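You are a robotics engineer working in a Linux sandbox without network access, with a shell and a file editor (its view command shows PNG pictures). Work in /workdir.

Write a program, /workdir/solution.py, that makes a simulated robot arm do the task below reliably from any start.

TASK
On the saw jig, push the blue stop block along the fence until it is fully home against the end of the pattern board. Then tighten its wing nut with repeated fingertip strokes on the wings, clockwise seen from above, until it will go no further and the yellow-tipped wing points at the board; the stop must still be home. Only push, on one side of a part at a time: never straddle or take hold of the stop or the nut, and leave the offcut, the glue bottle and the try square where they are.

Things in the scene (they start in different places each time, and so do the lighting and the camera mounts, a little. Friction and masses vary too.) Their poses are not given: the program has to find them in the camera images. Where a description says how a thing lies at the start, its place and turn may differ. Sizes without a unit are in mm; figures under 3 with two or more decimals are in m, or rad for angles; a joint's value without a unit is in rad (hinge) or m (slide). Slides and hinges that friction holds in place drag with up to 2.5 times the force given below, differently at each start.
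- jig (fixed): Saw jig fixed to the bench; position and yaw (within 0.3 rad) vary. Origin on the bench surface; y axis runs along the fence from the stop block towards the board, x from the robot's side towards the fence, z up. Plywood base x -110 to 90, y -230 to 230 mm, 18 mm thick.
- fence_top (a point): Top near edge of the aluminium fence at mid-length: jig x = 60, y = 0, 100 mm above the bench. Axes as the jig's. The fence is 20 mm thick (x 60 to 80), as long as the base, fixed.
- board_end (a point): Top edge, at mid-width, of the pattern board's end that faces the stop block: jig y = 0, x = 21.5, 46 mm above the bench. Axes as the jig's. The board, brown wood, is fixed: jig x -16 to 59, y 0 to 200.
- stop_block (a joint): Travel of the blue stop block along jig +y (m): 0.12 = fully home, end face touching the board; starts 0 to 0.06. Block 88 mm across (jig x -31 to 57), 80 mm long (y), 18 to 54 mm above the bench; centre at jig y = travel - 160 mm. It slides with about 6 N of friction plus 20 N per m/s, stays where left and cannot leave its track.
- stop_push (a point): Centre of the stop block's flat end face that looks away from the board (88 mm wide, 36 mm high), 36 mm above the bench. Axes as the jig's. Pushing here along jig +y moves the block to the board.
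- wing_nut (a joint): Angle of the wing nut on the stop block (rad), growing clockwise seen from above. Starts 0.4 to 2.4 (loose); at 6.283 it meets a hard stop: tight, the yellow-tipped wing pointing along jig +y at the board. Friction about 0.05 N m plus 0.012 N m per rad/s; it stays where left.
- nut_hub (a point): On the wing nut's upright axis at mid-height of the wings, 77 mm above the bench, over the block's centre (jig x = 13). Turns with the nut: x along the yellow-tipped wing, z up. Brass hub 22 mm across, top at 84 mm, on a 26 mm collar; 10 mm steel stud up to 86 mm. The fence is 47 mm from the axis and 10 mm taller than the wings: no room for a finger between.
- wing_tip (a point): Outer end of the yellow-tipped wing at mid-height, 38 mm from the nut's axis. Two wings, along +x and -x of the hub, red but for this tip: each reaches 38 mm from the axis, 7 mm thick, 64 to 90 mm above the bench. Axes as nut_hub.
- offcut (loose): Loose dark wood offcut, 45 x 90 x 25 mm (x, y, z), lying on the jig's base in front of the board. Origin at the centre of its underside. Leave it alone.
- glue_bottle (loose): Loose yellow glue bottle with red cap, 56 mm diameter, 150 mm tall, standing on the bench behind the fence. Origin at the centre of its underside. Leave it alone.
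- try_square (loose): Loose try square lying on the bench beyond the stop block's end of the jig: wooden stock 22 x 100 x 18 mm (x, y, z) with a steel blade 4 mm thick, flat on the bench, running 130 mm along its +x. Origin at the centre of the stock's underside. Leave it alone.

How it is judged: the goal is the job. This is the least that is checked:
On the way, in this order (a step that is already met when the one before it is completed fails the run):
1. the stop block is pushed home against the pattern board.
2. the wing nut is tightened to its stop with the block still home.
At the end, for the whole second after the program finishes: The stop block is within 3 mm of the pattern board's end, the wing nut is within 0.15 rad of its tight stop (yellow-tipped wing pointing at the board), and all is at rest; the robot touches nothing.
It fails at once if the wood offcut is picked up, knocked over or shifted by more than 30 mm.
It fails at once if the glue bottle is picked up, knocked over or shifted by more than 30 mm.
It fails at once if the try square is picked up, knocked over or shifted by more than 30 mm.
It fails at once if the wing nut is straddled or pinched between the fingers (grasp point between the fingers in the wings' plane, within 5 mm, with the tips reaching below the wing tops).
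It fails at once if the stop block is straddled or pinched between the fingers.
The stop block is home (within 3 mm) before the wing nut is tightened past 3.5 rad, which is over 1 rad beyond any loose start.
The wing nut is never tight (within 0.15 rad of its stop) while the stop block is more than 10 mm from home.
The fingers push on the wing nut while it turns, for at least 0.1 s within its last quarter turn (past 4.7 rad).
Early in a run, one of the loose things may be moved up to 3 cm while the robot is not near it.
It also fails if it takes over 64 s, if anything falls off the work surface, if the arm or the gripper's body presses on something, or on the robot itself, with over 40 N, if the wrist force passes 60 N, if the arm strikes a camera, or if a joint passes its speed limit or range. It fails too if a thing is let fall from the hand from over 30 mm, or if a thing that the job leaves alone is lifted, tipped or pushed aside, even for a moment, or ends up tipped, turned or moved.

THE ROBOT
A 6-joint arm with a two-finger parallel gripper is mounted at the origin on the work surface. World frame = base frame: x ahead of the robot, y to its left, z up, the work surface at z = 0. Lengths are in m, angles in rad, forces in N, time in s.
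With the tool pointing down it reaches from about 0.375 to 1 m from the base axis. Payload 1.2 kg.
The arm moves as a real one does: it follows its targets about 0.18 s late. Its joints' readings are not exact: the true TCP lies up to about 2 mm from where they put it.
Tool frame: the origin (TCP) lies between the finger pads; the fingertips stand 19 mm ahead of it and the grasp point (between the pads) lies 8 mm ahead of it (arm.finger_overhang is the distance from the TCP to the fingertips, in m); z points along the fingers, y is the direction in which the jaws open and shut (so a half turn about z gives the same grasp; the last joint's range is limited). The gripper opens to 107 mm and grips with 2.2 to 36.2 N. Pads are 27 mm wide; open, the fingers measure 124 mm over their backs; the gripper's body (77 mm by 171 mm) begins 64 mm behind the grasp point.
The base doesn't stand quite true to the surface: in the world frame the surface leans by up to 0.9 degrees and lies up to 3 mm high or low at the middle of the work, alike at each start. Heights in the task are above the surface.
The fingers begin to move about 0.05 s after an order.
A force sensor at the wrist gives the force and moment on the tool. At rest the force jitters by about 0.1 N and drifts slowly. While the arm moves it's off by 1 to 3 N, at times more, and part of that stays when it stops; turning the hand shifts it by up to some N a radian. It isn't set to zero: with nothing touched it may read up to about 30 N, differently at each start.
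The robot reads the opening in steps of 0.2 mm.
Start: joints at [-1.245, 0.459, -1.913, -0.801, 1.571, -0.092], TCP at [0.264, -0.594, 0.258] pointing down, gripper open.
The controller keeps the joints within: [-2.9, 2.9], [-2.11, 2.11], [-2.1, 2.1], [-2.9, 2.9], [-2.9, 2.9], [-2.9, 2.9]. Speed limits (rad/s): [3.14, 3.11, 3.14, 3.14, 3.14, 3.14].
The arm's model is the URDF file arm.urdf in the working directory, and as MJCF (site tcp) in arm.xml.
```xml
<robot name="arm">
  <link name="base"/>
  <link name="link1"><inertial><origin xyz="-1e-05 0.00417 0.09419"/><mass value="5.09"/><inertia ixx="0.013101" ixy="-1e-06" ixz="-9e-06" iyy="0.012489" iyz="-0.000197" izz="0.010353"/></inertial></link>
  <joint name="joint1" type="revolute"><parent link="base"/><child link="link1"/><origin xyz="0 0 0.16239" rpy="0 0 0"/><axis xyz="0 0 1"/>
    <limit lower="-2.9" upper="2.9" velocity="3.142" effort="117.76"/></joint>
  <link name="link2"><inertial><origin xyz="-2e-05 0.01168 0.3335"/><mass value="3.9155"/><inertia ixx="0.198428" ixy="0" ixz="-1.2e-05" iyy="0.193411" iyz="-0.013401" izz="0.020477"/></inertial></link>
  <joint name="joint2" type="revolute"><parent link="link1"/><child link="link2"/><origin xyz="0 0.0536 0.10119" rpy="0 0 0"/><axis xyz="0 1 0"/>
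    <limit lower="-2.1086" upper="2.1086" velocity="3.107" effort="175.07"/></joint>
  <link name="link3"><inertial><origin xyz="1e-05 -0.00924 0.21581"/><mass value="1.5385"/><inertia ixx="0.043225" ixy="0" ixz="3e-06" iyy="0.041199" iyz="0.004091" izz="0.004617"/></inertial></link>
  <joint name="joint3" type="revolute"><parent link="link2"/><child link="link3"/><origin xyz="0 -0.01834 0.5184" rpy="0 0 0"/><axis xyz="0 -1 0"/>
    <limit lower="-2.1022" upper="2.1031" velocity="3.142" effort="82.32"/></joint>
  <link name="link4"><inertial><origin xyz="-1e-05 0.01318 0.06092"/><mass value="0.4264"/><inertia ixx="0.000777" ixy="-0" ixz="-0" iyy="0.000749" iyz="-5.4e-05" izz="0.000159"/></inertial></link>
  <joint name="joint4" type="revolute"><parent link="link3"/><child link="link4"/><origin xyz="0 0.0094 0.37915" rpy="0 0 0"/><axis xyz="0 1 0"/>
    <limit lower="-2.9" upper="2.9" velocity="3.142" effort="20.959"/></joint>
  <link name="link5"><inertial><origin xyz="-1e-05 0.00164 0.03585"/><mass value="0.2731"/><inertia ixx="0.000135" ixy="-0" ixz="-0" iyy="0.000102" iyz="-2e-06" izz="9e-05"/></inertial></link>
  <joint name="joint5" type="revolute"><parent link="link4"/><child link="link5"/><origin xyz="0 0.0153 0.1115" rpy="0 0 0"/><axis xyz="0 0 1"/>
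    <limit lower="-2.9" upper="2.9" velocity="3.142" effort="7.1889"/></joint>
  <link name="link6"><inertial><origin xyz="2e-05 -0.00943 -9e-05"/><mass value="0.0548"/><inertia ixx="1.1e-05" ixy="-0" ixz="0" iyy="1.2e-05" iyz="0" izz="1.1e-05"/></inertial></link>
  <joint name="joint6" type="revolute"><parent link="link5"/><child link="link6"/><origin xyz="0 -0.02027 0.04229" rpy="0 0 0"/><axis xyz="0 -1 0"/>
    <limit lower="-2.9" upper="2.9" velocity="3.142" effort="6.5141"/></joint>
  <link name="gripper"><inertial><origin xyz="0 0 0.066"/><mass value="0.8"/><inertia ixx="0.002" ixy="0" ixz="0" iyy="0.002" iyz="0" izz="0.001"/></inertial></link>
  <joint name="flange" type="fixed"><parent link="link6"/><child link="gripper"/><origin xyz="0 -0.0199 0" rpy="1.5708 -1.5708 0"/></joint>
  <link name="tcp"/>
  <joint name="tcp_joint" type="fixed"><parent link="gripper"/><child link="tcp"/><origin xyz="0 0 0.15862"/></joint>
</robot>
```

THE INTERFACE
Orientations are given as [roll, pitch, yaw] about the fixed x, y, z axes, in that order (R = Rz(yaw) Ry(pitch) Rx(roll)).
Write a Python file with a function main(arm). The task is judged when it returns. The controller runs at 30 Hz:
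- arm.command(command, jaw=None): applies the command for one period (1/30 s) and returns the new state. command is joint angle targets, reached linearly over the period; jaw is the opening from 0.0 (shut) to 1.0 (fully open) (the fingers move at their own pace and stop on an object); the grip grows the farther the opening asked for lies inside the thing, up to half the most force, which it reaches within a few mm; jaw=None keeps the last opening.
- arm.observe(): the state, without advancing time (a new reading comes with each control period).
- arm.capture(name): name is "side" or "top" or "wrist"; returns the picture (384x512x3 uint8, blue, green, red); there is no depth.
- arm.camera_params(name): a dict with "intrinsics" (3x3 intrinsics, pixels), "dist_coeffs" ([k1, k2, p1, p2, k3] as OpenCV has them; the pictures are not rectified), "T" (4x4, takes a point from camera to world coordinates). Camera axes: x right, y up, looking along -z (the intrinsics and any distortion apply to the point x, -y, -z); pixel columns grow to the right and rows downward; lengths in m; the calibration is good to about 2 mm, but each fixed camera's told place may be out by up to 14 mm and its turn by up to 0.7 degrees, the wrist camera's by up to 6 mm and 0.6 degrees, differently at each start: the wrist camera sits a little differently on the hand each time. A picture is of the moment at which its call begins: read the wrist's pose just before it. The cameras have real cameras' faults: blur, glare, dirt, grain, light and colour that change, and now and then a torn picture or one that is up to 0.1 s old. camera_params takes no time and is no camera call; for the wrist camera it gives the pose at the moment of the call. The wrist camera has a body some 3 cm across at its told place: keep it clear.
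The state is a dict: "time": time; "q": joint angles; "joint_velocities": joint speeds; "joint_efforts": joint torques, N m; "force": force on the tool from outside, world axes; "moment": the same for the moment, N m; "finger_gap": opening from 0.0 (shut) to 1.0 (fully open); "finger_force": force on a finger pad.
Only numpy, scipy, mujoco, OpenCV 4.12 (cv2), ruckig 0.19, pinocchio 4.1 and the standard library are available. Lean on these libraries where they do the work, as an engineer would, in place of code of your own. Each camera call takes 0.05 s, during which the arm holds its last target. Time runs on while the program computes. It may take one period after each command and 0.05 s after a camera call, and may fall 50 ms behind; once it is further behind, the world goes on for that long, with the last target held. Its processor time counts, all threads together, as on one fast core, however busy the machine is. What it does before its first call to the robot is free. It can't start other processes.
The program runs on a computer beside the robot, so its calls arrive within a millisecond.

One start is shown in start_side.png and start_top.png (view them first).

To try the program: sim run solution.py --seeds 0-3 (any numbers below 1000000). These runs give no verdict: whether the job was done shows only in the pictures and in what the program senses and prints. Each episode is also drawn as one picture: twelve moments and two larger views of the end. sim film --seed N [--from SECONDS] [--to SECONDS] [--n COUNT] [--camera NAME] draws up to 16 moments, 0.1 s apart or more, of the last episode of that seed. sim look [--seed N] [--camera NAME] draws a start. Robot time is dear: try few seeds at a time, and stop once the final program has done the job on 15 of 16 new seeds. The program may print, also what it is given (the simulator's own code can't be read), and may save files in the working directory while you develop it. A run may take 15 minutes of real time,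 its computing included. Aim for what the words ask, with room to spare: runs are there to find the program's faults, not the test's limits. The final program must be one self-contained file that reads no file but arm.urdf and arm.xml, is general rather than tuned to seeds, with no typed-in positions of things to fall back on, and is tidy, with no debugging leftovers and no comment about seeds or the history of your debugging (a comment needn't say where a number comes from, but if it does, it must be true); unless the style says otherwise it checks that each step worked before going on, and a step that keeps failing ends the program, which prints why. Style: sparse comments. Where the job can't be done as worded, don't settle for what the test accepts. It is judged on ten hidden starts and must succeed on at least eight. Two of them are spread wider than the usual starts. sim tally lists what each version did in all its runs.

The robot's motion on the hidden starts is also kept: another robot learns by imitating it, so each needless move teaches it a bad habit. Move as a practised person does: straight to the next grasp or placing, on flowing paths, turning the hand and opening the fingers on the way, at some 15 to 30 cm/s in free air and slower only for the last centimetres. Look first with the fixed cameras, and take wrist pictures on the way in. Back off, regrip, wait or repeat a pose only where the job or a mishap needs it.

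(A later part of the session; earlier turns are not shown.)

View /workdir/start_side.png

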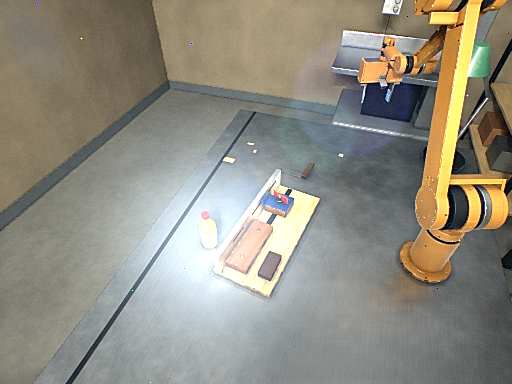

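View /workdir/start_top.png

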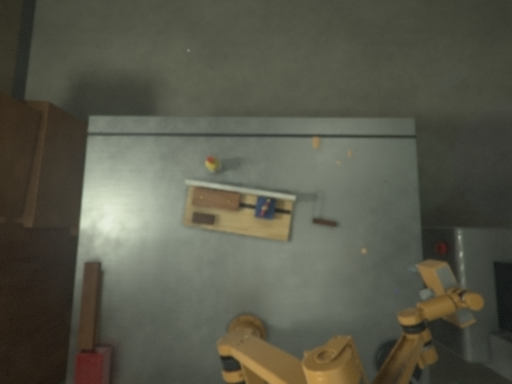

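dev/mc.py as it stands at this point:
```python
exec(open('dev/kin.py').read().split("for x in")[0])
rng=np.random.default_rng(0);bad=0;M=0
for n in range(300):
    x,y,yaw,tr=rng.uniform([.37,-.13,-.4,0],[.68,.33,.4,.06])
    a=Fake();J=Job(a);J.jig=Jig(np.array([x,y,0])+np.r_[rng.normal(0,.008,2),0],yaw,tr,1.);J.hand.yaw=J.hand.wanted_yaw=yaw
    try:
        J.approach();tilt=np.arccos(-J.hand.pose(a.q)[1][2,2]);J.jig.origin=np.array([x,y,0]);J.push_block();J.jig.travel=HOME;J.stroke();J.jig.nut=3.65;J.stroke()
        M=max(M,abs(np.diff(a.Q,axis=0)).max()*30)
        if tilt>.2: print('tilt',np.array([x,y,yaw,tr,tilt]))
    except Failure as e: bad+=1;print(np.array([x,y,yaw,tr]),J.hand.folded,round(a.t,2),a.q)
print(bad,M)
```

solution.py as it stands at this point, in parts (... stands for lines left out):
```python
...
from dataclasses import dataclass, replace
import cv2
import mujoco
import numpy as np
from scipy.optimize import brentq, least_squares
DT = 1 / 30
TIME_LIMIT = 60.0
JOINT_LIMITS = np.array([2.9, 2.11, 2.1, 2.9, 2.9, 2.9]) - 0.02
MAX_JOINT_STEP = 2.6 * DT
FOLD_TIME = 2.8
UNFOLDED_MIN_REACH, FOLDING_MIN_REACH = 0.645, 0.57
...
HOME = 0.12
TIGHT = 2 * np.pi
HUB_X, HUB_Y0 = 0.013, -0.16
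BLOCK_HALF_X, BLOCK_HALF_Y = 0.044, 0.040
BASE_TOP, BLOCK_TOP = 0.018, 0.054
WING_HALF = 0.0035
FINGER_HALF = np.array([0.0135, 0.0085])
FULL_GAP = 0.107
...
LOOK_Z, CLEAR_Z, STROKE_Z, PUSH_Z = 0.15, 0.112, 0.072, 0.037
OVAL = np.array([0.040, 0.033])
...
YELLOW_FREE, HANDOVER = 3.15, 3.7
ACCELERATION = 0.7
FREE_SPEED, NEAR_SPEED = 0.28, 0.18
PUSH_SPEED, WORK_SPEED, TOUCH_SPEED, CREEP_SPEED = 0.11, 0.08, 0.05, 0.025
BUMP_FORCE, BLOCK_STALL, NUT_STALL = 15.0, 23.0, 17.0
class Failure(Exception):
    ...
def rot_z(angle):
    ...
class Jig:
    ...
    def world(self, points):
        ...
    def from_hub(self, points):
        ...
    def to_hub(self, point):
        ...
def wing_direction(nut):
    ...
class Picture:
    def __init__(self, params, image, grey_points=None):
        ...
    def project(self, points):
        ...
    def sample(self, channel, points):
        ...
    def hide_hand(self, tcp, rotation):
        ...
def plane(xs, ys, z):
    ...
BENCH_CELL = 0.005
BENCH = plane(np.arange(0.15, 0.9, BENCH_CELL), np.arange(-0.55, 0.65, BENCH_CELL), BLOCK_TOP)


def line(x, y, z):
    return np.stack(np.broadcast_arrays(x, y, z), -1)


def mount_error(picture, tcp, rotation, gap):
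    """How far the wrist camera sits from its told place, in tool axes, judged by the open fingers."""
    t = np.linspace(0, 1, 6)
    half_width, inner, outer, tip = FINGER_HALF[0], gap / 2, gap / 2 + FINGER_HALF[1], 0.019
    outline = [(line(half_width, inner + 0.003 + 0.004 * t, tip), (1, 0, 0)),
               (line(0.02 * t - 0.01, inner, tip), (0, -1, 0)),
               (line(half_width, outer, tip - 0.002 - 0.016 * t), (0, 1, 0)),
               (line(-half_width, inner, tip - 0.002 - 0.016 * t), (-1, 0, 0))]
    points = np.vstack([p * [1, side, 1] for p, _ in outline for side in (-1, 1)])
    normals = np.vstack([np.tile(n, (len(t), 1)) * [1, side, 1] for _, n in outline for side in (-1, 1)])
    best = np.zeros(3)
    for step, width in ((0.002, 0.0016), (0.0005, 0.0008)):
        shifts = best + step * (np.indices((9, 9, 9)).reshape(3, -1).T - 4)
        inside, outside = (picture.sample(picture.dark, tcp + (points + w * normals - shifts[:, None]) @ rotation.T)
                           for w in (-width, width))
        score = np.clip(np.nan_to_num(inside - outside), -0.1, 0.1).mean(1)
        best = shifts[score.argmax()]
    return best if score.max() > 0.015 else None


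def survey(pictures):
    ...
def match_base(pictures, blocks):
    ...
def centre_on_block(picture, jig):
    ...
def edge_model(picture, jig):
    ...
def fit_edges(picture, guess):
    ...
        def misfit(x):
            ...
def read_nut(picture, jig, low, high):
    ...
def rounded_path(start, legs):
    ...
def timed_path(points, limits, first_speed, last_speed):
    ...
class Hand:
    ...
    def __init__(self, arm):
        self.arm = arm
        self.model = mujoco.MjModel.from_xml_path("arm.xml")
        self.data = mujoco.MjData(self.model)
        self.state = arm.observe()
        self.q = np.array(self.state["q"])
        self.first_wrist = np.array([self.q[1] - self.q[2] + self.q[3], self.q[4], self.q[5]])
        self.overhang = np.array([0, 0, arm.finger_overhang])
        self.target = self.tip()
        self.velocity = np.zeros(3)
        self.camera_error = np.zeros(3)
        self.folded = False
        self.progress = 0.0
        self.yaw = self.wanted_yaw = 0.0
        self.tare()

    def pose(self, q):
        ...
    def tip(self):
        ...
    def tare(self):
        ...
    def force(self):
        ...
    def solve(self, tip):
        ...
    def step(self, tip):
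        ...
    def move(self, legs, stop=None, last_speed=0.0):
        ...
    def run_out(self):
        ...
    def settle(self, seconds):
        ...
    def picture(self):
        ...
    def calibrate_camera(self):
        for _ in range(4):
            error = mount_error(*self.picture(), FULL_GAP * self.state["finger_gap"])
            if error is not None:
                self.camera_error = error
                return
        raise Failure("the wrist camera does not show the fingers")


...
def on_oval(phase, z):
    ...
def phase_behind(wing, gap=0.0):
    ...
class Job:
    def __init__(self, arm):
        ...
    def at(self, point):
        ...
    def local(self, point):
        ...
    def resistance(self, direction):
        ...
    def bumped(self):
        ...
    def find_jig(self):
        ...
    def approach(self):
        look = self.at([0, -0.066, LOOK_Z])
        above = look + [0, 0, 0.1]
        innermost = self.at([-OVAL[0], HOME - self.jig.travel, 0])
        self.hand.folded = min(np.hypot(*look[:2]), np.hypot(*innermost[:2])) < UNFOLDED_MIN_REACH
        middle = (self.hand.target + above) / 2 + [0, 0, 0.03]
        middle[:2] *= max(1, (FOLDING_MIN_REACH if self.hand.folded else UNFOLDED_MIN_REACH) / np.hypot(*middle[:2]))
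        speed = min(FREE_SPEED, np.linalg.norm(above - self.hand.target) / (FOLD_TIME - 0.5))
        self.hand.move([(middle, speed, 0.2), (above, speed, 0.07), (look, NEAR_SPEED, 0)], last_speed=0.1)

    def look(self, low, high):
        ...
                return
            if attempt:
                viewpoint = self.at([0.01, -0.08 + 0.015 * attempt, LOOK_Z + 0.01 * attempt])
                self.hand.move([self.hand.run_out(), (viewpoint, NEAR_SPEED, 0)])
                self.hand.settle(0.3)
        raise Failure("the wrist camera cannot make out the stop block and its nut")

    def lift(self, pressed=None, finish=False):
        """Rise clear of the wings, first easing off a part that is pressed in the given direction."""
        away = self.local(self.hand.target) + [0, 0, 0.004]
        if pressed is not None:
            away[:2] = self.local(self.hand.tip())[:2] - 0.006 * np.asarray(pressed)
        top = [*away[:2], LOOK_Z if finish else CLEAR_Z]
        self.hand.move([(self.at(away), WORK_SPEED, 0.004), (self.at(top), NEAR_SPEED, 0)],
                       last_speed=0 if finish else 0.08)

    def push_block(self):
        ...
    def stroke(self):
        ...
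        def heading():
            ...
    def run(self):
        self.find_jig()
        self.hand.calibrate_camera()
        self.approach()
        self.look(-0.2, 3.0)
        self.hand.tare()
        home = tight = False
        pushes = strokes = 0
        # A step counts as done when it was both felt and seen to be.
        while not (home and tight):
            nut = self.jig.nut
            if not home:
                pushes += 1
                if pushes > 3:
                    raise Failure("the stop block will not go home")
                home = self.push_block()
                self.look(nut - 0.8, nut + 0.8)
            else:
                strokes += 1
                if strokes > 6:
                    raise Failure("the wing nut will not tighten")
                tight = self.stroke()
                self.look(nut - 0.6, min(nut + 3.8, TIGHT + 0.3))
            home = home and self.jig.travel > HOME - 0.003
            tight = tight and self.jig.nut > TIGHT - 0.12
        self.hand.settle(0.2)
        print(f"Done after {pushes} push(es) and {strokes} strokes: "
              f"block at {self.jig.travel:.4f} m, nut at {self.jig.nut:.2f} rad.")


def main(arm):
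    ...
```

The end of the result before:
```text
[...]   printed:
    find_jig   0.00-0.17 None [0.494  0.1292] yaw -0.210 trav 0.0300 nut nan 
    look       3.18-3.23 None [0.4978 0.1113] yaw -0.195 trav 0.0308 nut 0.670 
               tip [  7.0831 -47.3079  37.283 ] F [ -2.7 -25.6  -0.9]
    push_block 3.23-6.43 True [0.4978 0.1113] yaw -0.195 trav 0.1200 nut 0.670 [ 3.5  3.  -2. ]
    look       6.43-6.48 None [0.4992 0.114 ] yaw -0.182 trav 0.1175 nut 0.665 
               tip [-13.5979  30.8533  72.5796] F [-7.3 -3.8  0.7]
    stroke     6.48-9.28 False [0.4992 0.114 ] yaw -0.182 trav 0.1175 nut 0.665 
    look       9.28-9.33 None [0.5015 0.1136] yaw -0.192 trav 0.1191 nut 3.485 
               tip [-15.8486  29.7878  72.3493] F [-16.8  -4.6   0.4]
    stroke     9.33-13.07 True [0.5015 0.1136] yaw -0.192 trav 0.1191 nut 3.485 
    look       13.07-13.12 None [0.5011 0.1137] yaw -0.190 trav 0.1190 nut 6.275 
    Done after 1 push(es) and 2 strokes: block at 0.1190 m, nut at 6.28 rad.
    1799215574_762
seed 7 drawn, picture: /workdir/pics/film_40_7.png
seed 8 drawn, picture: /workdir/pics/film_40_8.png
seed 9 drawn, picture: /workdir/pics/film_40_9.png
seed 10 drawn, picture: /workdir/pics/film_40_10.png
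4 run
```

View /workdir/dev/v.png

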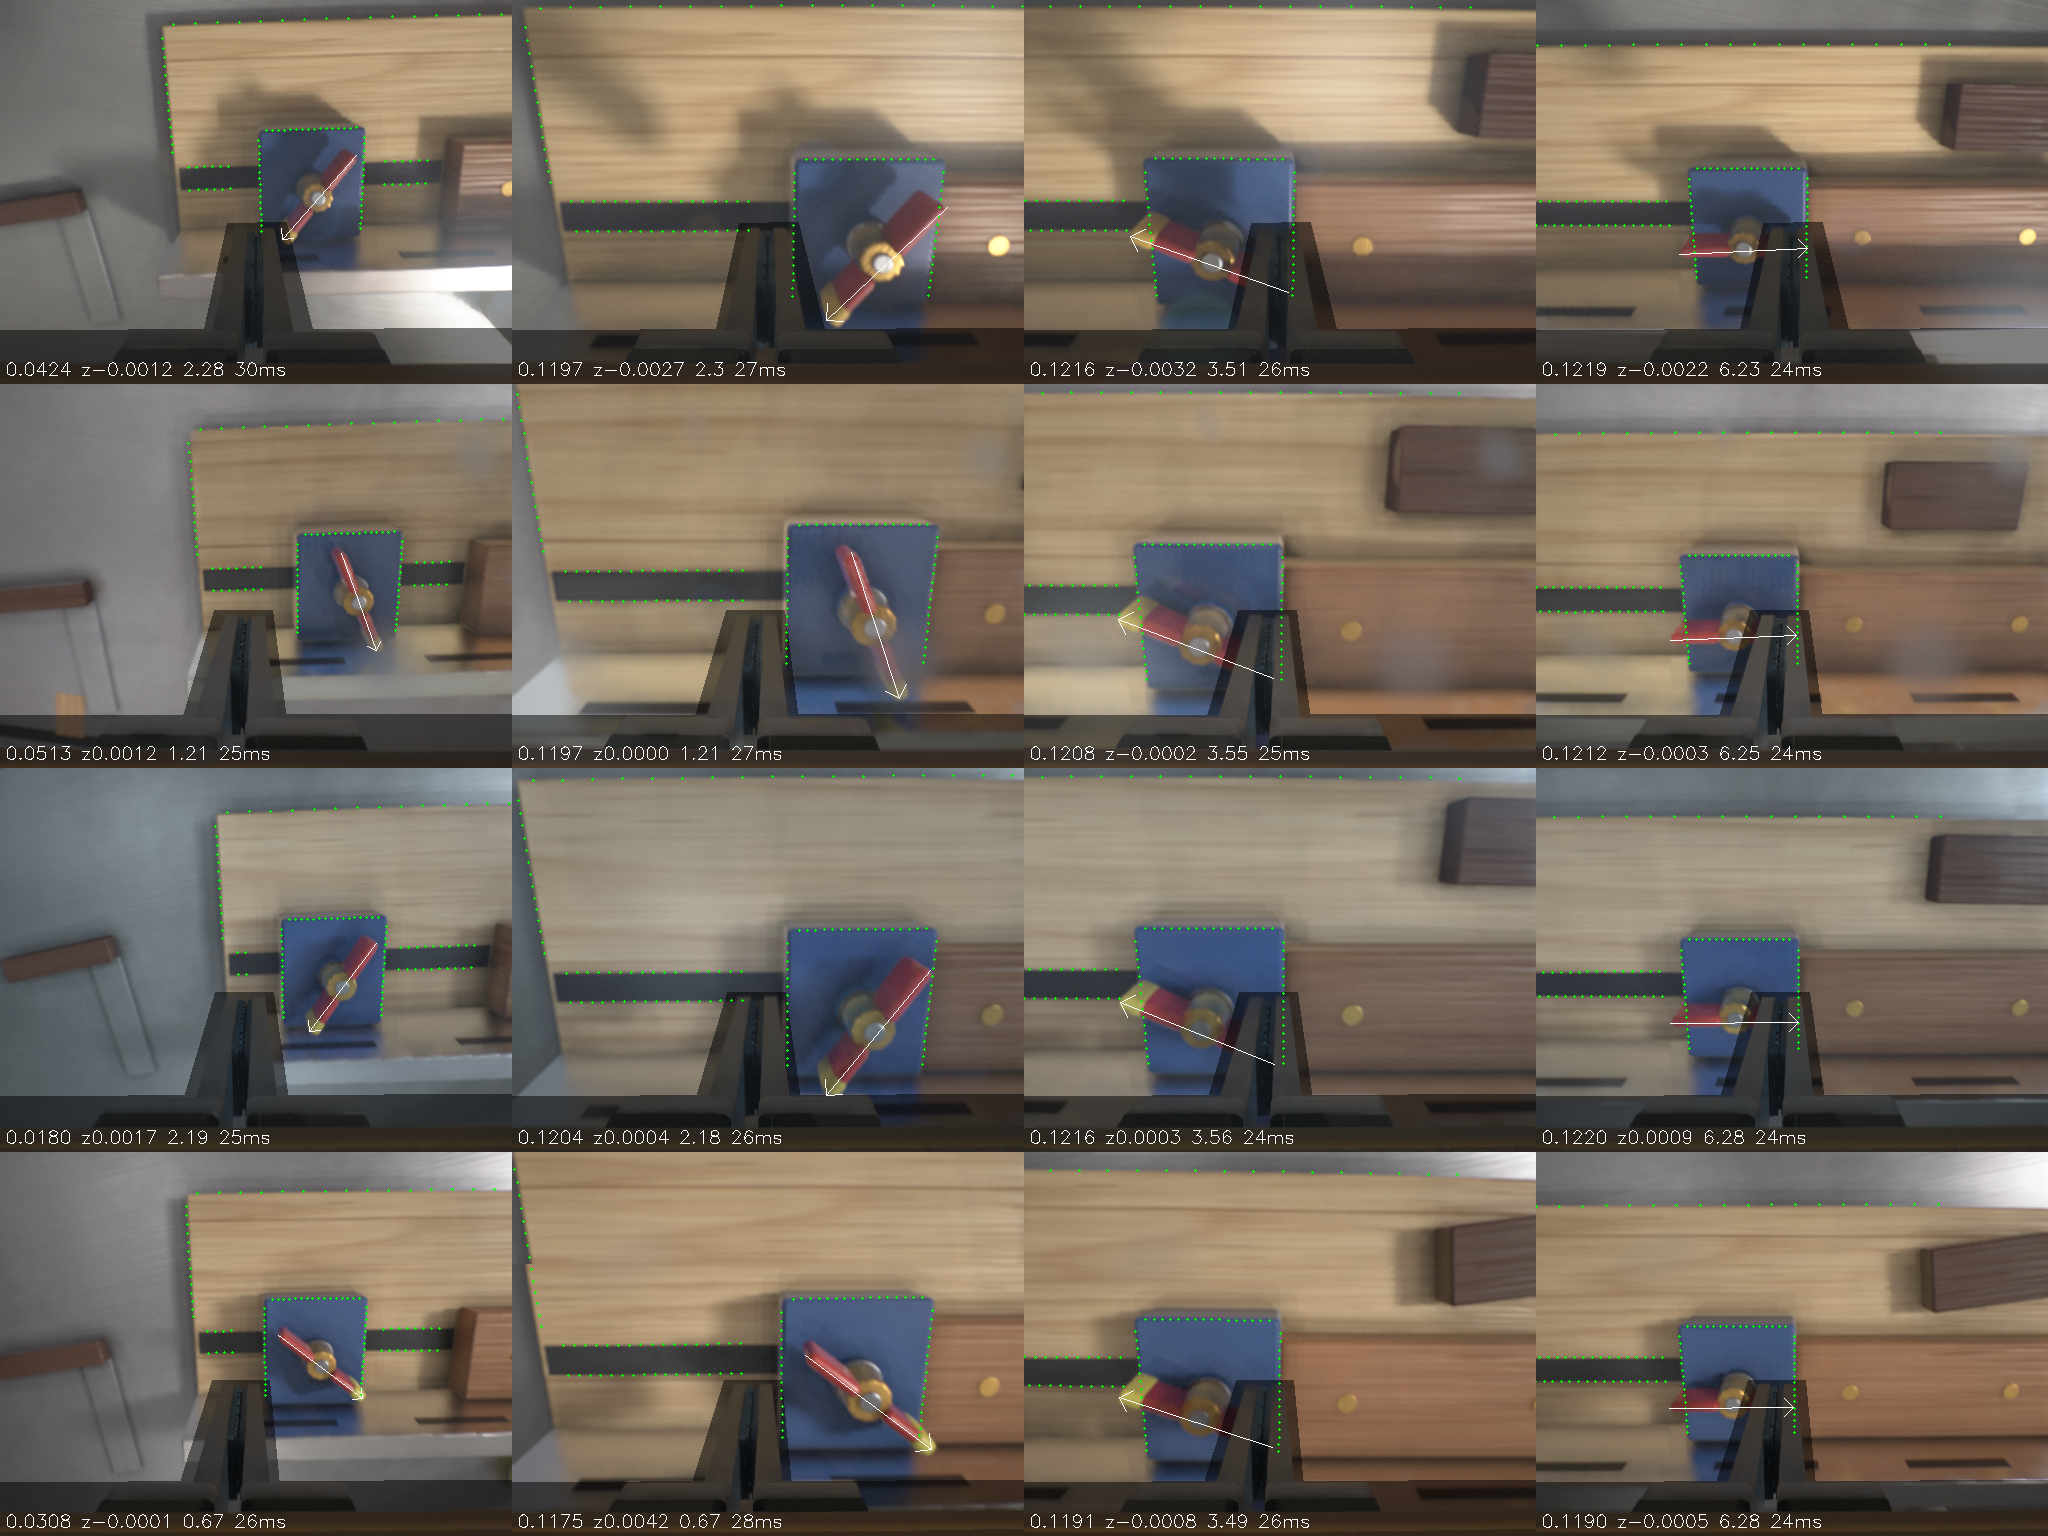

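```bash
cd /workdir; python3 - <<'E'
s=open('solution.py').read()
def rep(a,b,n=1):
    global s
    assert s.count(a)==n,a
    s=s.replace(a,b)
rep('''    def lift(self''','''    def confirm(self, home, tight, low, high):
        """Which of the things felt are also seen; a picture that disagrees is taken again."""
        for attempt in range(2):
            self.hand.settle(0.1 * attempt)
            self.look(low, high)
            seen = home and self.jig.travel > HOME - 0.003, tight and self.jig.nut > TIGHT - 0.12
            if seen == (home, tight):
                break
        return seen

    def lift(self''')
rep("        # A step counts as done when it was both felt and seen to be.\n","")
rep('''                home = self.push_block()
                self.look(nut - 0.8, nut + 0.8)
''','''                home, tight = self.confirm(self.push_block(), tight, nut - 0.8, nut + 0.8)
''')
rep('''                tight = self.stroke()
                self.look(nut - 0.6, min(nut + 3.8, TIGHT + 0.3))
            home = home and self.jig.travel > HOME - 0.003
            tight = tight and self.jig.nut > TIGHT - 0.12
''','''                home, tight = self.confirm(home, self.stroke(), nut - 0.6, min(nut + 3.8, TIGHT + 0.3))
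''')
rep("inner, outer, tip = FINGER_HALF[0], gap / 2, gap / 2 + FINGER_HALF[1], 0.019","inner, outer = FINGER_HALF[0], gap / 2, gap / 2 + FINGER_HALF[1]")
rep("def mount_error(picture, tcp, rotation, gap)","def mount_error(picture, tcp, rotation, gap, tip)")
rep('''FULL_GAP * self.state["finger_gap"])''','''FULL_GAP * self.state["finger_gap"], self.arm.finger_overhang)''')
rep('''        self.hand.settle(0.2)
        print''','''        if self.hand.target[2] < LOOK_Z - 0.01:
            self.lift(finish=True)
        self.hand.settle(0.2)
        print''') if False else None
rep('''        middle[:2] *= max(1, (FOLDING_MIN_REACH if self.hand.folded else UNFOLDED_MIN_REACH) / np.hypot(*middle[:2]))
''','''        least_reach = FOLDING_MIN_REACH if self.hand.folded else UNFOLDED_MIN_REACH
        middle[:2] *= max(1, least_reach / np.hypot(*middle[:2]))
''')
rep('''        self.tare()

''','''        self.zero = np.zeros(3)

''')
open('solution.py','w').write(s)
E
cat solution.py; python3 dev/mc.py; sim run solution.py --seeds 100-107
```

```text
"""Push the saw jig's stop block home, then tighten its wing nut with shut fingertips."""
from dataclasses import dataclass, replace

import cv2
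import mujoco
import numpy as np
from scipy.optimize import brentq, least_squares

DT = 1 / 30
TIME_LIMIT = 60.0
JOINT_LIMITS = np.array([2.9, 2.11, 2.1, 2.9, 2.9, 2.9]) - 0.02
MAX_JOINT_STEP = 2.6 * DT
FOLD_TIME = 2.8
UNFOLDED_MIN_REACH, FOLDING_MIN_REACH = 0.645, 0.57

# Jig and finger geometry
HOME = 0.12
TIGHT = 2 * np.pi
HUB_X, HUB_Y0 = 0.013, -0.16
BLOCK_HALF_X, BLOCK_HALF_Y = 0.044, 0.040
BASE_TOP, BLOCK_TOP = 0.018, 0.054
WING_HALF = 0.0035
FINGER_HALF = np.array([0.0135, 0.0085])
FULL_GAP = 0.107

# Fingertip heights, and the half axes of the fingertips' oval round the nut
LOOK_Z, CLEAR_Z, STROKE_Z, PUSH_Z = 0.15, 0.112, 0.072, 0.037
OVAL = np.array([0.040, 0.033])
# A finger fits behind the yellow wing once the nut is past YELLOW_FREE; the red wing is pushed on to HANDOVER.
YELLOW_FREE, HANDOVER = 3.15, 3.7

ACCELERATION = 0.7
FREE_SPEED, NEAR_SPEED = 0.28, 0.18
PUSH_SPEED, WORK_SPEED, TOUCH_SPEED, CREEP_SPEED = 0.11, 0.08, 0.05, 0.025
BUMP_FORCE, BLOCK_STALL, NUT_STALL = 15.0, 23.0, 17.0


class Failure(Exception):
    pass


def rot_z(angle):
    c, s = np.cos(angle), np.sin(angle)
    return np.array([[c, -s, 0], [s, c, 0], [0, 0, 1.0]])


@dataclass
class Jig:
    origin: np.ndarray
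    yaw: float
    travel: float
    nut: float = np.nan

    def world(self, points):
        return np.asarray(points) @ rot_z(self.yaw).T + self.origin

    def from_hub(self, points):
        """World position of points given from the bench under the nut's axis, in jig axes."""
        return self.world(np.asarray(points) + [HUB_X, HUB_Y0 + self.travel, 0])

    def to_hub(self, point):
        return (point - self.from_hub(np.zeros(3))) @ rot_z(self.yaw)


def wing_direction(nut):
    return np.stack([np.sin(nut), np.cos(nut)], -1)


# ---------------------------------------------------------------- vision

class Picture:
    def __init__(self, params, image, grey_points=None):
        self.K, self.dist, self.T = (np.array(params[k]) for k in ("intrinsics", "dist_coeffs", "T"))
        self.eye = self.T[:3, 3]
        bgr = cv2.split(cv2.GaussianBlur(image, (0, 0), 0.8).astype(np.float32))
        if grey_points is not None:
            grey = np.array([np.nanmedian(self.sample(c, grey_points)) for c in bgr]) + 1
            bgr = [c * gain for c, gain in zip(bgr, grey.mean() / grey)]
        b, g, r = bgr
        total = b + g + r + 40
        self.blue = (b - np.maximum(g, r)) / total
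        self.warm = (r - b) / total
        self.red = (r - g - np.abs(g - b) / 2) / total
        self.dark = -0.25 * cv2.log(total)

    def project(self, points):
        c = (points - self.eye) @ self.T[:3, :3]
        x, y = -c[..., 0] / c[..., 2], c[..., 1] / c[..., 2]
        k1, k2, p1, p2, k3 = self.dist
        rr = np.minimum(x * x + y * y, 1.2)
        gain = 1 + rr * (k1 + rr * (k2 + rr * k3))
        u = x * gain + 2 * p1 * x * y + p2 * (rr + 2 * x * x)
        v = y * gain + 2 * p2 * x * y + p1 * (rr + 2 * y * y)
        return np.stack([u, v], -1) * self.K.diagonal()[:2] + self.K[:2, 2]

    def sample(self, channel, points):
        """Channel values at a 2-D array of world points; NaN where unseen."""
        uv = self.project(points).astype(np.float32)
        return cv2.remap(channel, uv, None, cv2.INTER_LINEAR, borderValue=np.nan)

    def hide_hand(self, tcp, rotation):
        mask = np.zeros(self.blue.shape, np.uint8)
        for half_x, half_y, depths in ((0.015, 0.013, (-0.056, 0.021)), (0.016, 0.15, (-0.056, -0.1))):
            corners = np.array([[x, y, z] for x in (-half_x, half_x) for y in (-half_y, half_y) for z in depths])
            outline = cv2.convexHull(self.project(tcp + corners @ rotation.T).astype(np.int32))
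            cv2.fillConvexPoly(mask, outline, 1)
        for channel in (self.blue, self.warm, self.red, self.dark):
            channel[mask > 0] = np.nan


def plane(xs, ys, z):
    x, y = np.meshgrid(xs, ys, indexing="ij")
    return np.dstack([x, y, np.full_like(x, z)])


BENCH_CELL = 0.005
BENCH = plane(np.arange(0.15, 0.9, BENCH_CELL), np.arange(-0.55, 0.65, BENCH_CELL), BLOCK_TOP)


def line(x, y, z):
    return np.stack(np.broadcast_arrays(x, y, z), -1)


def mount_error(picture, tcp, rotation, gap, tip):
    """How far the wrist camera sits from its told place, in tool axes, judged by the open fingers."""
    t = np.linspace(0, 1, 6)
    half_width, inner, outer = FINGER_HALF[0], gap / 2, gap / 2 + FINGER_HALF[1]
    outline = [(line(half_width, inner + 0.003 + 0.004 * t, tip), (1, 0, 0)),
               (line(0.02 * t - 0.01, inner, tip), (0, -1, 0)),
               (line(half_width, outer, tip - 0.002 - 0.016 * t), (0, 1, 0)),
               (line(-half_width, inner, tip - 0.002 - 0.016 * t), (-1, 0, 0))]
    points = np.vstack([p * [1, side, 1] for p, _ in outline for side in (-1, 1)])
    normals = np.vstack([np.tile(n, (len(t), 1)) * [1, side, 1] for _, n in outline for side in (-1, 1)])
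    best = np.zeros(3)
    for step, width in ((0.002, 0.0016), (0.0005, 0.0008)):
        shifts = best + step * (np.indices((9, 9, 9)).reshape(3, -1).T - 4)
        inside, outside = (picture.sample(picture.dark, tcp + (points + w * normals - shifts[:, None]) @ rotation.T)
                           for w in (-width, width))
        score = np.clip(np.nan_to_num(inside - outside), -0.1, 0.1).mean(1)
        best = shifts[score.argmax()]
    return best if score.max() > 0.015 else None


def survey(pictures):
    """Rough jig pose from the fixed cameras: the blue block, then the plywood base round it."""
    blobs = []
    for picture in pictures:
        blue = np.clip(np.nan_to_num(picture.sample(picture.blue, BENCH)), 0, None)
        blob = np.maximum(cv2.blur(blue, (15, 15)) - cv2.blur(blue, (49, 49)), 0)
        blobs.append(blob / (blob.max() + 0.01))
    agreed = cv2.blur(sum(np.sqrt(cv2.dilate(b, np.ones((11, 11)))) for b in blobs), (11, 11))
    for _ in range(3):
        near = np.linalg.norm(BENCH - BENCH.reshape(-1, 3)[agreed.argmax()], axis=2) < 0.06
        weights = [np.maximum(b - 0.6 * b[near].max(), 1e-9)[near] for b in blobs]
        jig = match_base(pictures, [np.average(BENCH[near], 0, w) * [1, 1, 0] for w in weights])
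        if jig:
            return jig
        agreed[near] = 0
    return None


def match_base(pictures, blocks):
    """The jig pose whose base best covers the wood colour round the block seen in each picture."""
    probes = plane(np.arange(-0.154, 0.045, 0.0125), np.arange(-0.275, 0.28, 0.01), 0).reshape(-1, 3)
    wood = ((probes[:, 0] > -0.11) & (abs(probes[:, 1]) < 0.23)).astype(np.float32)
    wood = (wood - wood.mean()) / wood.std() / len(wood)
    yaws = np.arange(-0.6, 0.61, 0.03)
    hubs = plane(HUB_X + np.arange(-0.02, 0.031, 0.01), HUB_Y0 + np.arange(-0.015, 0.08, 0.015), 0).reshape(-1, 3)
    offsets = np.vstack([((probes - hubs[:, None]) @ rot_z(a).T)[..., 1::-1].astype(np.float32) for a in yaws])
    scores = []
    for picture, block in zip(pictures, blocks):
        warm = np.clip(np.nan_to_num(picture.sample(picture.warm, BENCH * [1, 1, BASE_TOP / BLOCK_TOP])), 0, 0.08)
        cells = (offsets + (block - BENCH[0, 0])[1::-1].astype(np.float32)) / BENCH_CELL
        seen = cv2.remap(cv2.blur(warm, (3, 3)), cells, None, cv2.INTER_LINEAR)
        scores.append((seen @ wood / (seen.std(1) + 1e-3)).reshape(len(yaws), -1))
    scores = np.maximum(scores, 1e-3)
    i = (scores.max(2) ** 3).sum(0).argmax()
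    quality, hubs = scores[:, i].max(1), hubs[scores[:, i].argmax(1)]
    if quality.max() < 0.6:
        return None
    origin = np.average(blocks - hubs @ rot_z(yaws[i]).T, 0, quality ** 3)
    return Jig(origin, yaws[i], np.average(hubs[:, 1], 0, quality ** 3) - HUB_Y0)


def centre_on_block(picture, jig):
    """Shift the jig so that its block lies on the blue patch."""
    cell = 0.002
    steps = np.arange(-0.1, 0.101, cell)
    grid = plane(steps, steps, BLOCK_TOP)
    blue = picture.sample(picture.blue, jig.from_hub(grid))
    seen = np.isfinite(blue)
    blue = np.where(seen, blue, 0)
    vote = np.clip(blue / max(np.percentile(blue, 95), 0.02), 0, 0.7) - 0.25 * seen
    score = cv2.blur(vote, (round(2 * BLOCK_HALF_Y / cell) | 1, round(2 * BLOCK_HALF_X / cell) | 1))
    shift = grid.reshape(-1, 3)[score.argmax()] * [1, 1, 0]
    return replace(jig, origin=jig.world(shift))


def edge_model(picture, jig):
    """Edges as (name, channel that falls across it, points, outward normal, rides on the block)."""
    hub_y = HUB_Y0 + jig.travel
    across, along = np.linspace(-0.036, 0.036, 16), np.linspace(-0.033, 0.033, 16)
    track = np.arange(-0.218, -0.008, 0.007)
    track = track[abs(track - hub_y) > 0.062]
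    return [
        ("block side", picture.blue, line(HUB_X - 0.043, along, BLOCK_TOP), (-1, 0, 0), 1),
        ("block back", picture.blue, line(HUB_X + across, -0.039, BLOCK_TOP), (0, -1, 0), 1),
        ("block front", picture.blue, line(HUB_X + across, 0.039, BLOCK_TOP), (0, 1, 0), 1),
        ("track near", picture.dark, line(HUB_X - 0.01, track, BASE_TOP), (-1, 0, 0), 0),
        ("track far", picture.dark, line(HUB_X + 0.01, track, BASE_TOP), (1, 0, 0), 0),
        ("base side", picture.warm, line(-0.11, np.linspace(-0.22, 0.1, 20), BASE_TOP), (-1, 0, 0), 0),
        ("base end", picture.warm, line(np.linspace(-0.1, -0.01, 14), -0.23, BASE_TOP), (0, -1, 0), 0),
    ]


def fit_edges(picture, guess):
    """Fit the jig's pose and the block's travel to the edges in a wrist picture."""
    jig = centre_on_block(picture, guess)
    prior = np.r_[guess.origin, guess.yaw, guess.travel]
    spread = np.array([0.01, 0.01, 0.01, 0.1, 0.06])
    for reach in (0.01, 0.004, 0.0025):
        rows = []
        for name, channel, points, normal, rides in edge_model(picture, jig):
            wide = 0.04 if name == "base end" and reach == 0.01 else reach
            steps = np.arange(-wide - 0.001, wide + 0.0011, 0.0005)
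            placed = points + [0, rides * (HUB_Y0 + jig.travel), 0]
            probes = jig.world(placed[:, None] + steps[:, None] * normal)
            profile = picture.sample(channel, probes)
            fall = np.nan_to_num(profile[:, :-4] - profile[:, 4:])
            best = fall.argmax(1)
            for i in np.flatnonzero((fall.max(1) > 0.025) & (best > 0) & (best < fall.shape[1] - 1)):
                rows.append([*(probes[i, best[i] + 2] - picture.eye), *points[i], *normal, rides])
        if len(rows) < 25:
            return None
        rows = np.array(rows)
        rays, points, normals, rides = rows[:, :3], rows[:, 3:6], rows[:, 6:9], rows[:, 9]

        def misfit(x):
            hits = picture.eye + rays * ((x[2] + points[:, 2] - picture.eye[2]) / rays[:, 2])[:, None]
            error = (hits - x[:3]) @ rot_z(x[3]) - points
            error[:, 1] -= rides * (HUB_Y0 + x[4])
            return np.r_[(error * normals).sum(1) / (reach / 4), (x - prior) / spread]

        fit = least_squares(misfit, np.r_[jig.origin, jig.yaw, jig.travel], loss="soft_l1",
                            x_scale=spread, max_nfev=8)
        jig = replace(jig, origin=fit.x[:3], yaw=fit.x[3], travel=fit.x[4])
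    good = abs(fit.fun[:-5]) < 2.5
    if good.mean() < 0.6 or (good & (rides > 0)).sum() < 16:
        return None
    return jig


def read_nut(picture, jig, low, high):
    """The nut's angle between low and high: both wings red, but for the yellow tip."""
    angles = np.arange(low, high, 0.015)
    radii = np.r_[np.arange(-0.036, -0.013, 0.002), np.arange(0.014, 0.027, 0.002), 0.033, 0.035]
    radius, side, height = (g.ravel() for g in np.meshgrid(radii, [-0.002, 0.002], [0.066, 0.077, 0.088]))
    flat = (wing_direction(angles)[:, None] * radius[:, None]
            + wing_direction(angles + np.pi / 2)[:, None] * side[:, None])
    points = jig.from_hub(np.dstack([flat, np.broadcast_to(height, flat.shape[:2])]))
    vote = np.nan_to_num(np.clip(picture.sample(picture.red, points) / 0.15, 0, 1) - 0.5)
    score = cv2.blur(vote @ np.where(radius > 0.03, -1.0, 1.0) / len(radius), (1, 5)).ravel()
    return angles[score.argmax()] if score.max() > 0.09 else None


# ---------------------------------------------------------------- motion

def rounded_path(start, legs):
    """Dense points and speed limits along legs of (end point, speed, rounding of the corner there)."""
    corners = np.array([start] + [leg[0] for leg in legs])
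    lengths = np.linalg.norm(np.diff(corners, axis=0), axis=1) + 1e-9
    points, limits = [start], [legs[0][1]]
    for i, (corner, speed, rounding) in enumerate(legs):
        last = i == len(legs) - 1
        rounding = 0 if last else min(rounding, np.linalg.norm(corner - points[-1]), 0.7 * lengths[i + 1])
        entry = corner + (corners[i] - corner) * rounding / lengths[i]
        piece = list(np.linspace(points[-1], entry, int(np.linalg.norm(entry - points[-1]) / 0.001) + 2)[1:])
        if rounding:
            leave = corner + (corners[i + 2] - corner) * rounding / lengths[i + 1]
            t = np.linspace(0, 1, int(rounding / 0.0005) + 3)[1:, None]
            piece += list((1 - t) ** 2 * entry + 2 * t * (1 - t) * corner + t ** 2 * leave)
        points += piece
        limits += [speed] * len(piece)
    points, limits = np.array(points), np.array(limits)
    distinct = np.r_[True, np.linalg.norm(np.diff(points, axis=0), axis=1) > 1e-6]
    return points[distinct], limits[distinct]


def timed_path(points, limits, first_speed, last_speed):
    """One point per control period, within the speed limits and the acceleration limit."""
    steps = np.diff(points, axis=0)
    ds = np.linalg.norm(steps, axis=1)
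    curvature = np.linalg.norm(np.diff(steps / ds[:, None], axis=0), axis=1) * 2 / (ds[1:] + ds[:-1])
    v2 = np.minimum(limits ** 2, np.r_[first_speed ** 2, ACCELERATION / (curvature + 1e-6), last_speed ** 2])
    work = 2 * ACCELERATION * np.r_[0, np.cumsum(ds)]
    v2 = np.minimum.accumulate(v2 - work) + work
    v2 = np.minimum.accumulate((v2 + work)[::-1])[::-1] - work
    v = np.sqrt(np.maximum(v2, 1e-8))
    times = np.r_[0, np.cumsum(2 * ds / (v[1:] + v[:-1]))]
    ticks = np.linspace(0, times[-1], int(np.ceil(times[-1] / DT)) + 1)[1:]
    return np.stack([np.interp(ticks, times, axis) for axis in points.T], 1)


class Hand:
    """Moves the shut fingertips, pointing down, with the pads' width across the fence.

    In its starting configuration the wrist cannot point the tool down near the base (joint 3
    runs out), so for a near jig it folds over to its other configuration during the first move.
    """

    def __init__(self, arm):
        self.arm = arm
        self.model = mujoco.MjModel.from_xml_path("arm.xml")
        self.data = mujoco.MjData(self.model)
        self.state = arm.observe()
        self.q = np.array(self.state["q"])
        self.first_wrist = np.array([self.q[1] - self.q[2] + self.q[3], self.q[4], self.q[5]])
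        self.overhang = np.array([0, 0, arm.finger_overhang])
        self.target = self.tip()
        self.velocity = np.zeros(3)
        self.camera_error = np.zeros(3)
        self.folded = False
        self.progress = 0.0
        self.yaw = self.wanted_yaw = 0.0
        self.zero = np.zeros(3)

    def pose(self, q):
        self.data.qpos[:] = q
        mujoco.mj_kinematics(self.model, self.data)
        return self.data.site_xpos[0].copy(), self.data.site_xmat[0].reshape(3, 3).copy()

    def tip(self):
        return self.pose(self.state["q"])[0] - self.overhang

    def tare(self):
        self.zero = np.array(self.state["force"])

    def force(self):
        return self.state["force"] - self.zero

    def solve(self, tip):
        q, jacobian = self.q.copy(), np.zeros((3, 6))
        share = self.progress ** 2 * (3 - 2 * self.progress)
        turn = np.pi * self.folded
        for _ in range(4):
            wrist = np.array([np.pi / 2 + turn, np.pi / 2 - turn, q[0] - self.yaw])
            pitch, q[4], q[5] = self.first_wrist + share * (wrist - self.first_wrist)
            q[3] = pitch - q[1] + q[2]
            coupling = np.eye(6, 3)
            coupling[3] = np.array([0, -1, 1]) * (abs(q[3]) < JOINT_LIMITS[3])
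            q = np.clip(q, -JOINT_LIMITS, JOINT_LIMITS)
            error = tip + self.overhang - self.pose(q)[0]
            mujoco.mj_comPos(self.model, self.data)
            mujoco.mj_jacSite(self.model, self.data, jacobian, None, 0)
            q += coupling @ np.linalg.solve(jacobian @ coupling, error)
        allowed = 0.003 if self.progress == 1 else 0.03
        if np.linalg.norm(error) > allowed or np.abs(q - self.q).max() > MAX_JOINT_STEP:
            raise Failure("the jig is out of the arm's reach")
        return np.clip(q, -JOINT_LIMITS, JOINT_LIMITS)

    def step(self, tip):
        if self.state["time"] > TIME_LIMIT:
            raise Failure("out of time")
        self.progress = min(1.0, self.progress + DT / FOLD_TIME)
        self.yaw += 0.2 * (self.wanted_yaw - self.yaw)
        self.q = self.solve(tip)
        self.velocity, self.target = (tip - self.target) / DT, tip
        self.state = self.arm.command(self.q, 0.0)

    def move(self, legs, stop=None, last_speed=0.0):
        """Follow the legs in one flow; True if stop() cut the move short."""
        path = timed_path(*rounded_path(self.target, legs), np.linalg.norm(self.velocity), last_speed)
        for tip in path:
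            self.step(tip)
            if stop and stop():
                self.velocity = np.zeros(3)
                return True
        return False

    def run_out(self):
        """A first leg that carries on the present motion, so that the next path joins it smoothly."""
        return self.target + 0.13 * self.velocity, NEAR_SPEED, 0.02

    def settle(self, seconds):
        for _ in range(round(seconds / DT)):
            self.step(self.target)

    def picture(self):
        tcp, rotation = self.pose(self.arm.observe()["q"])
        picture = Picture(self.arm.camera_params("wrist"), self.arm.capture("wrist"))
        picture.eye = picture.eye + rotation @ self.camera_error
        return picture, tcp, rotation

    def calibrate_camera(self):
        for _ in range(4):
            error = mount_error(*self.picture(), FULL_GAP * self.state["finger_gap"], self.arm.finger_overhang)
            if error is not None:
                self.camera_error = error
                return
        raise Failure("the wrist camera does not show the fingers")


# ---------------------------------------------------------------- the job

def on_oval(phase, z):
    return np.r_[OVAL * wing_direction(phase), z]


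def phase_behind(wing, gap=0.0):
    """Where on the oval the fingers trail by gap a wing that points at the given nut angle."""
    ahead = wing_direction(wing + np.pi / 2)
    distance = FINGER_HALF @ np.abs(ahead) + WING_HALF + gap
    return brentq(lambda phase: on_oval(phase, 0)[:2] @ ahead + distance, wing - 1.4, wing)


class Job:
    def __init__(self, arm):
        self.arm = arm
        self.hand = Hand(arm)
        self.jig = None

    def at(self, point):
        return self.jig.from_hub(point)

    def local(self, point):
        return self.jig.to_hub(point)

    def resistance(self, direction):
        return -self.hand.force() @ rot_z(self.jig.yaw)[:, :2] @ direction

    def bumped(self):
        return self.hand.force()[2] > BUMP_FORCE

    def find_jig(self):
        for _ in range(4):
            self.jig = survey([Picture(self.arm.camera_params(name), self.arm.capture(name), BENCH)
                               for name in ("top", "side")])
            if self.jig:
                self.hand.yaw = self.hand.wanted_yaw = self.jig.yaw
                return
        raise Failure("the fixed cameras do not show the jig")

    def approach(self):
        look = self.at([0, -0.066, LOOK_Z])
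        above = look + [0, 0, 0.1]
        innermost = self.at([-OVAL[0], HOME - self.jig.travel, 0])
        self.hand.folded = min(np.hypot(*look[:2]), np.hypot(*innermost[:2])) < UNFOLDED_MIN_REACH
        middle = (self.hand.target + above) / 2 + [0, 0, 0.03]
        least_reach = FOLDING_MIN_REACH if self.hand.folded else UNFOLDED_MIN_REACH
        middle[:2] *= max(1, least_reach / np.hypot(*middle[:2]))
        speed = min(FREE_SPEED, np.linalg.norm(above - self.hand.target) / (FOLD_TIME - 0.5))
        self.hand.move([(middle, speed, 0.2), (above, speed, 0.07), (look, NEAR_SPEED, 0)], last_speed=0.1)

    def look(self, low, high):
        """Update the jig from a wrist picture, with the nut's angle sought between low and high."""
        for attempt in range(4):
            picture, tcp, rotation = self.hand.picture()
            picture.hide_hand(tcp, rotation)
            jig = fit_edges(picture, self.jig)
            nut = jig and read_nut(picture, jig, low, high)
            if nut is not None:
                # The bench's height is known better than the camera's.
                self.jig = replace(jig, origin=jig.origin * [1, 1, 0], nut=nut)
                self.hand.wanted_yaw = jig.yaw
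                return
            if attempt:
                viewpoint = self.at([0.01, -0.08 + 0.015 * attempt, LOOK_Z + 0.01 * attempt])
                self.hand.move([self.hand.run_out(), (viewpoint, NEAR_SPEED, 0)])
                self.hand.settle(0.3)
        raise Failure("the wrist camera cannot make out the stop block and its nut")

    def confirm(self, home, tight, low, high):
        """Which of the things felt are also seen; a picture that disagrees is taken again."""
        for attempt in range(2):
            self.hand.settle(0.1 * attempt)
            self.look(low, high)
            seen = home and self.jig.travel > HOME - 0.003, tight and self.jig.nut > TIGHT - 0.12
            if seen == (home, tight):
                break
        return seen

    def lift(self, pressed=None, finish=False):
        """Rise clear of the wings, first easing off a part that is pressed in the given direction."""
        away = self.local(self.hand.target) + [0, 0, 0.004]
        if pressed is not None:
            away[:2] = self.local(self.hand.tip())[:2] - 0.006 * np.asarray(pressed)
        top = [*away[:2], LOOK_Z if finish else CLEAR_Z]
        self.hand.move([(self.at(away), WORK_SPEED, 0.004), (self.at(top), NEAR_SPEED, 0)],
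                       last_speed=0 if finish else 0.08)

    def push_block(self):
        """Push until the block stalls; True if it stalled where the board is."""
        hand, touch = self.hand, -BLOCK_HALF_Y - FINGER_HALF[1]
        end = touch + HOME - self.jig.travel
        # A little to the side, away from the nearer wing.
        x = np.copysign(0.006, np.sin(2 * self.jig.nut))
        legs = [hand.run_out(),
                (self.at([x, touch - 0.016, CLEAR_Z]), NEAR_SPEED, 0.02),
                (self.at([x, touch - 0.016, PUSH_Z]), NEAR_SPEED, 0.012)]
        if end - touch > 0.02:
            legs += [(self.at([x, touch + 0.006, PUSH_Z]), TOUCH_SPEED, 0),
                     (self.at([x, end - 0.002, PUSH_Z]), PUSH_SPEED, 0)]
        legs.append((self.at([x, end + 0.03, PUSH_Z]), CREEP_SPEED, 0))
        stalled = hand.move(legs, lambda: self.resistance([0, 1]) > BLOCK_STALL or self.bumped())
        miss = self.local(hand.tip())[1] - end
        home = stalled and not self.bumped() and abs(miss) < 0.008
        if home:
            self.jig.travel = HOME
        self.lift([0, 1])
        return home

    def stroke(self):
        """One stroke on the wing on the robot's side; True if it drove the nut onto its stop."""
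        hand, nut = self.hand, self.jig.nut
        final = nut > YELLOW_FREE
        wing, goal = (min(nut, TIGHT), TIGHT) if final else (nut + np.pi, HANDOVER + np.pi)
        start, touch, end = phase_behind(wing, 0.009), phase_behind(wing), phase_behind(goal)
        legs = [hand.run_out(),
                (self.at(on_oval(start, CLEAR_Z)), NEAR_SPEED, 0.014),
                (self.at(on_oval(start, STROKE_Z)), PUSH_SPEED, 0.006)]
        for phase in np.linspace(start, end, int((end - start) / 0.15) + 2)[1:]:
            legs.append((self.at(on_oval(phase, STROKE_Z)), TOUCH_SPEED if phase < touch else WORK_SPEED, 0.002))
        if final:
            legs.append((self.at(on_oval(end, STROKE_Z) + [0.022, 0.003, 0]), CREEP_SPEED, 0))

        def heading():
            x, y, _ = self.local(hand.tip())
            return np.array([y, -x]) / np.hypot(x, y)

        stalled = hand.move(legs, lambda: self.resistance(heading()) > NUT_STALL or self.bumped())
        miss = np.linalg.norm(self.local(hand.tip()) - on_oval(end, STROKE_Z))
        tight = final and stalled and not self.bumped() and miss < 0.012
        self.lift([1, 0] if tight else heading() if stalled else None, finish=tight)
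        return tight

    def run(self):
        self.find_jig()
        self.hand.calibrate_camera()
        self.approach()
        self.look(-0.2, 3.0)
        self.hand.tare()
        home = tight = False
        pushes = strokes = 0
        while not (home and tight):
            nut = self.jig.nut
            if not home:
                pushes += 1
                if pushes > 3:
                    raise Failure("the stop block will not go home")
                home, tight = self.confirm(self.push_block(), tight, nut - 0.8, nut + 0.8)
            else:
                strokes += 1
                if strokes > 6:
                    raise Failure("the wing nut will not tighten")
                home, tight = self.confirm(home, self.stroke(), nut - 0.6, min(nut + 3.8, TIGHT + 0.3))
        self.hand.settle(0.2)
        print(f"Done after {pushes} push(es) and {strokes} strokes: "
              f"block at {self.jig.travel:.4f} m, nut at {self.jig.nut:.2f} rad.")


def main(arm):
    try:
        Job(arm).run()
    except Failure as reason:
        print("Stopped:", reason)
0 2.246362245993001
seed 100: ran (13.85 s, 0.07 s of it while the program computed)
  peaks (forces smoothed over 0.04 s; joint_speed as a share of its limit): {'wrist_N': 28.52, 'joint_speed': 0.62}
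  printed:
    Done after 1 push(es) and 2 strokes: block at 0.1216 m, nut at 6.28 rad.
seed 101: ran (14.06 s, 0.11 s of it while the program computed)
  peaks (forces smoothed over 0.04 s; joint_speed as a share of its limit): {'wrist_N': 29.26, 'joint_speed': 0.66}
  printed:
    Done after 1 push(es) and 2 strokes: block at 0.1223 m, nut at 6.28 rad.
seed 102: ran (15.51 s, 0.16 s of it while the program computed)
  peaks (forces smoothed over 0.04 s; joint_speed as a share of its limit): {'wrist_N': 29.62, 'joint_speed': 0.66}
  printed:
    Done after 1 push(es) and 2 strokes: block at 0.1207 m, nut at 6.26 rad.
seed 103: ran (14.28 s)
  peaks (forces smoothed over 0.04 s; joint_speed as a share of its limit): {'wrist_N': 28.27, 'joint_speed': 0.63}
  printed:
    Done after 1 push(es) and 2 strokes: block at 0.1210 m, nut at 6.22 rad.
seed 104: ran (13.98 s)
  peaks (forces smoothed over 0.04 s; joint_speed as a share of its limit): {'wrist_N': 30.08, 'joint_speed': 0.63}
  printed:
    Done after 1 push(es) and 2 strokes: block at 0.1220 m, nut at 6.26 rad.
seed 105: ran (14.77 s, 0.06 s of it while the program computed)
  peaks (forces smoothed over 0.04 s; joint_speed as a share of its limit): {'wrist_N': 29.8, 'joint_speed': 0.65}
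  printed:
    Done after 1 push(es) and 2 strokes: block at 0.1231 m, nut at 6.28 rad.
seed 106: ran (14.32 s, 0.07 s of it while the program computed)
  peaks (forces smoothed over 0.04 s; joint_speed as a share of its limit): {'wrist_N': 29.78, 'joint_speed': 0.63}
  printed:
    Done after 1 push(es) and 2 strokes: block at 0.1232 m, nut at 6.25 rad.
seed 107: ran (14.65 s)
  peaks (forces smoothed over 0.04 s; joint_speed as a share of its limit): {'wrist_N': 28.64, 'joint_speed': 0.63}
  printed:
    Done after 1 push(es) and 2 strokes: block at 0.1232 m, nut at 6.26 rad.
seed 100 drawn, picture: /workdir/pics/film_48_100.png
seed 101 drawn, picture: /workdir/pics/film_48_101.png
seed 102 drawn, picture: /workdir/pics/film_48_102.png
seed 103 drawn, picture: /workdir/pics/film_48_103.png
seed 104 drawn, picture: /workdir/pics/film_48_104.png
seed 105 drawn, picture: /workdir/pics/film_48_105.png
seed 106 drawn, picture: /workdir/pics/film_48_106.png
seed 107 drawn, picture: /workdir/pics/film_48_107.png
8 run
```

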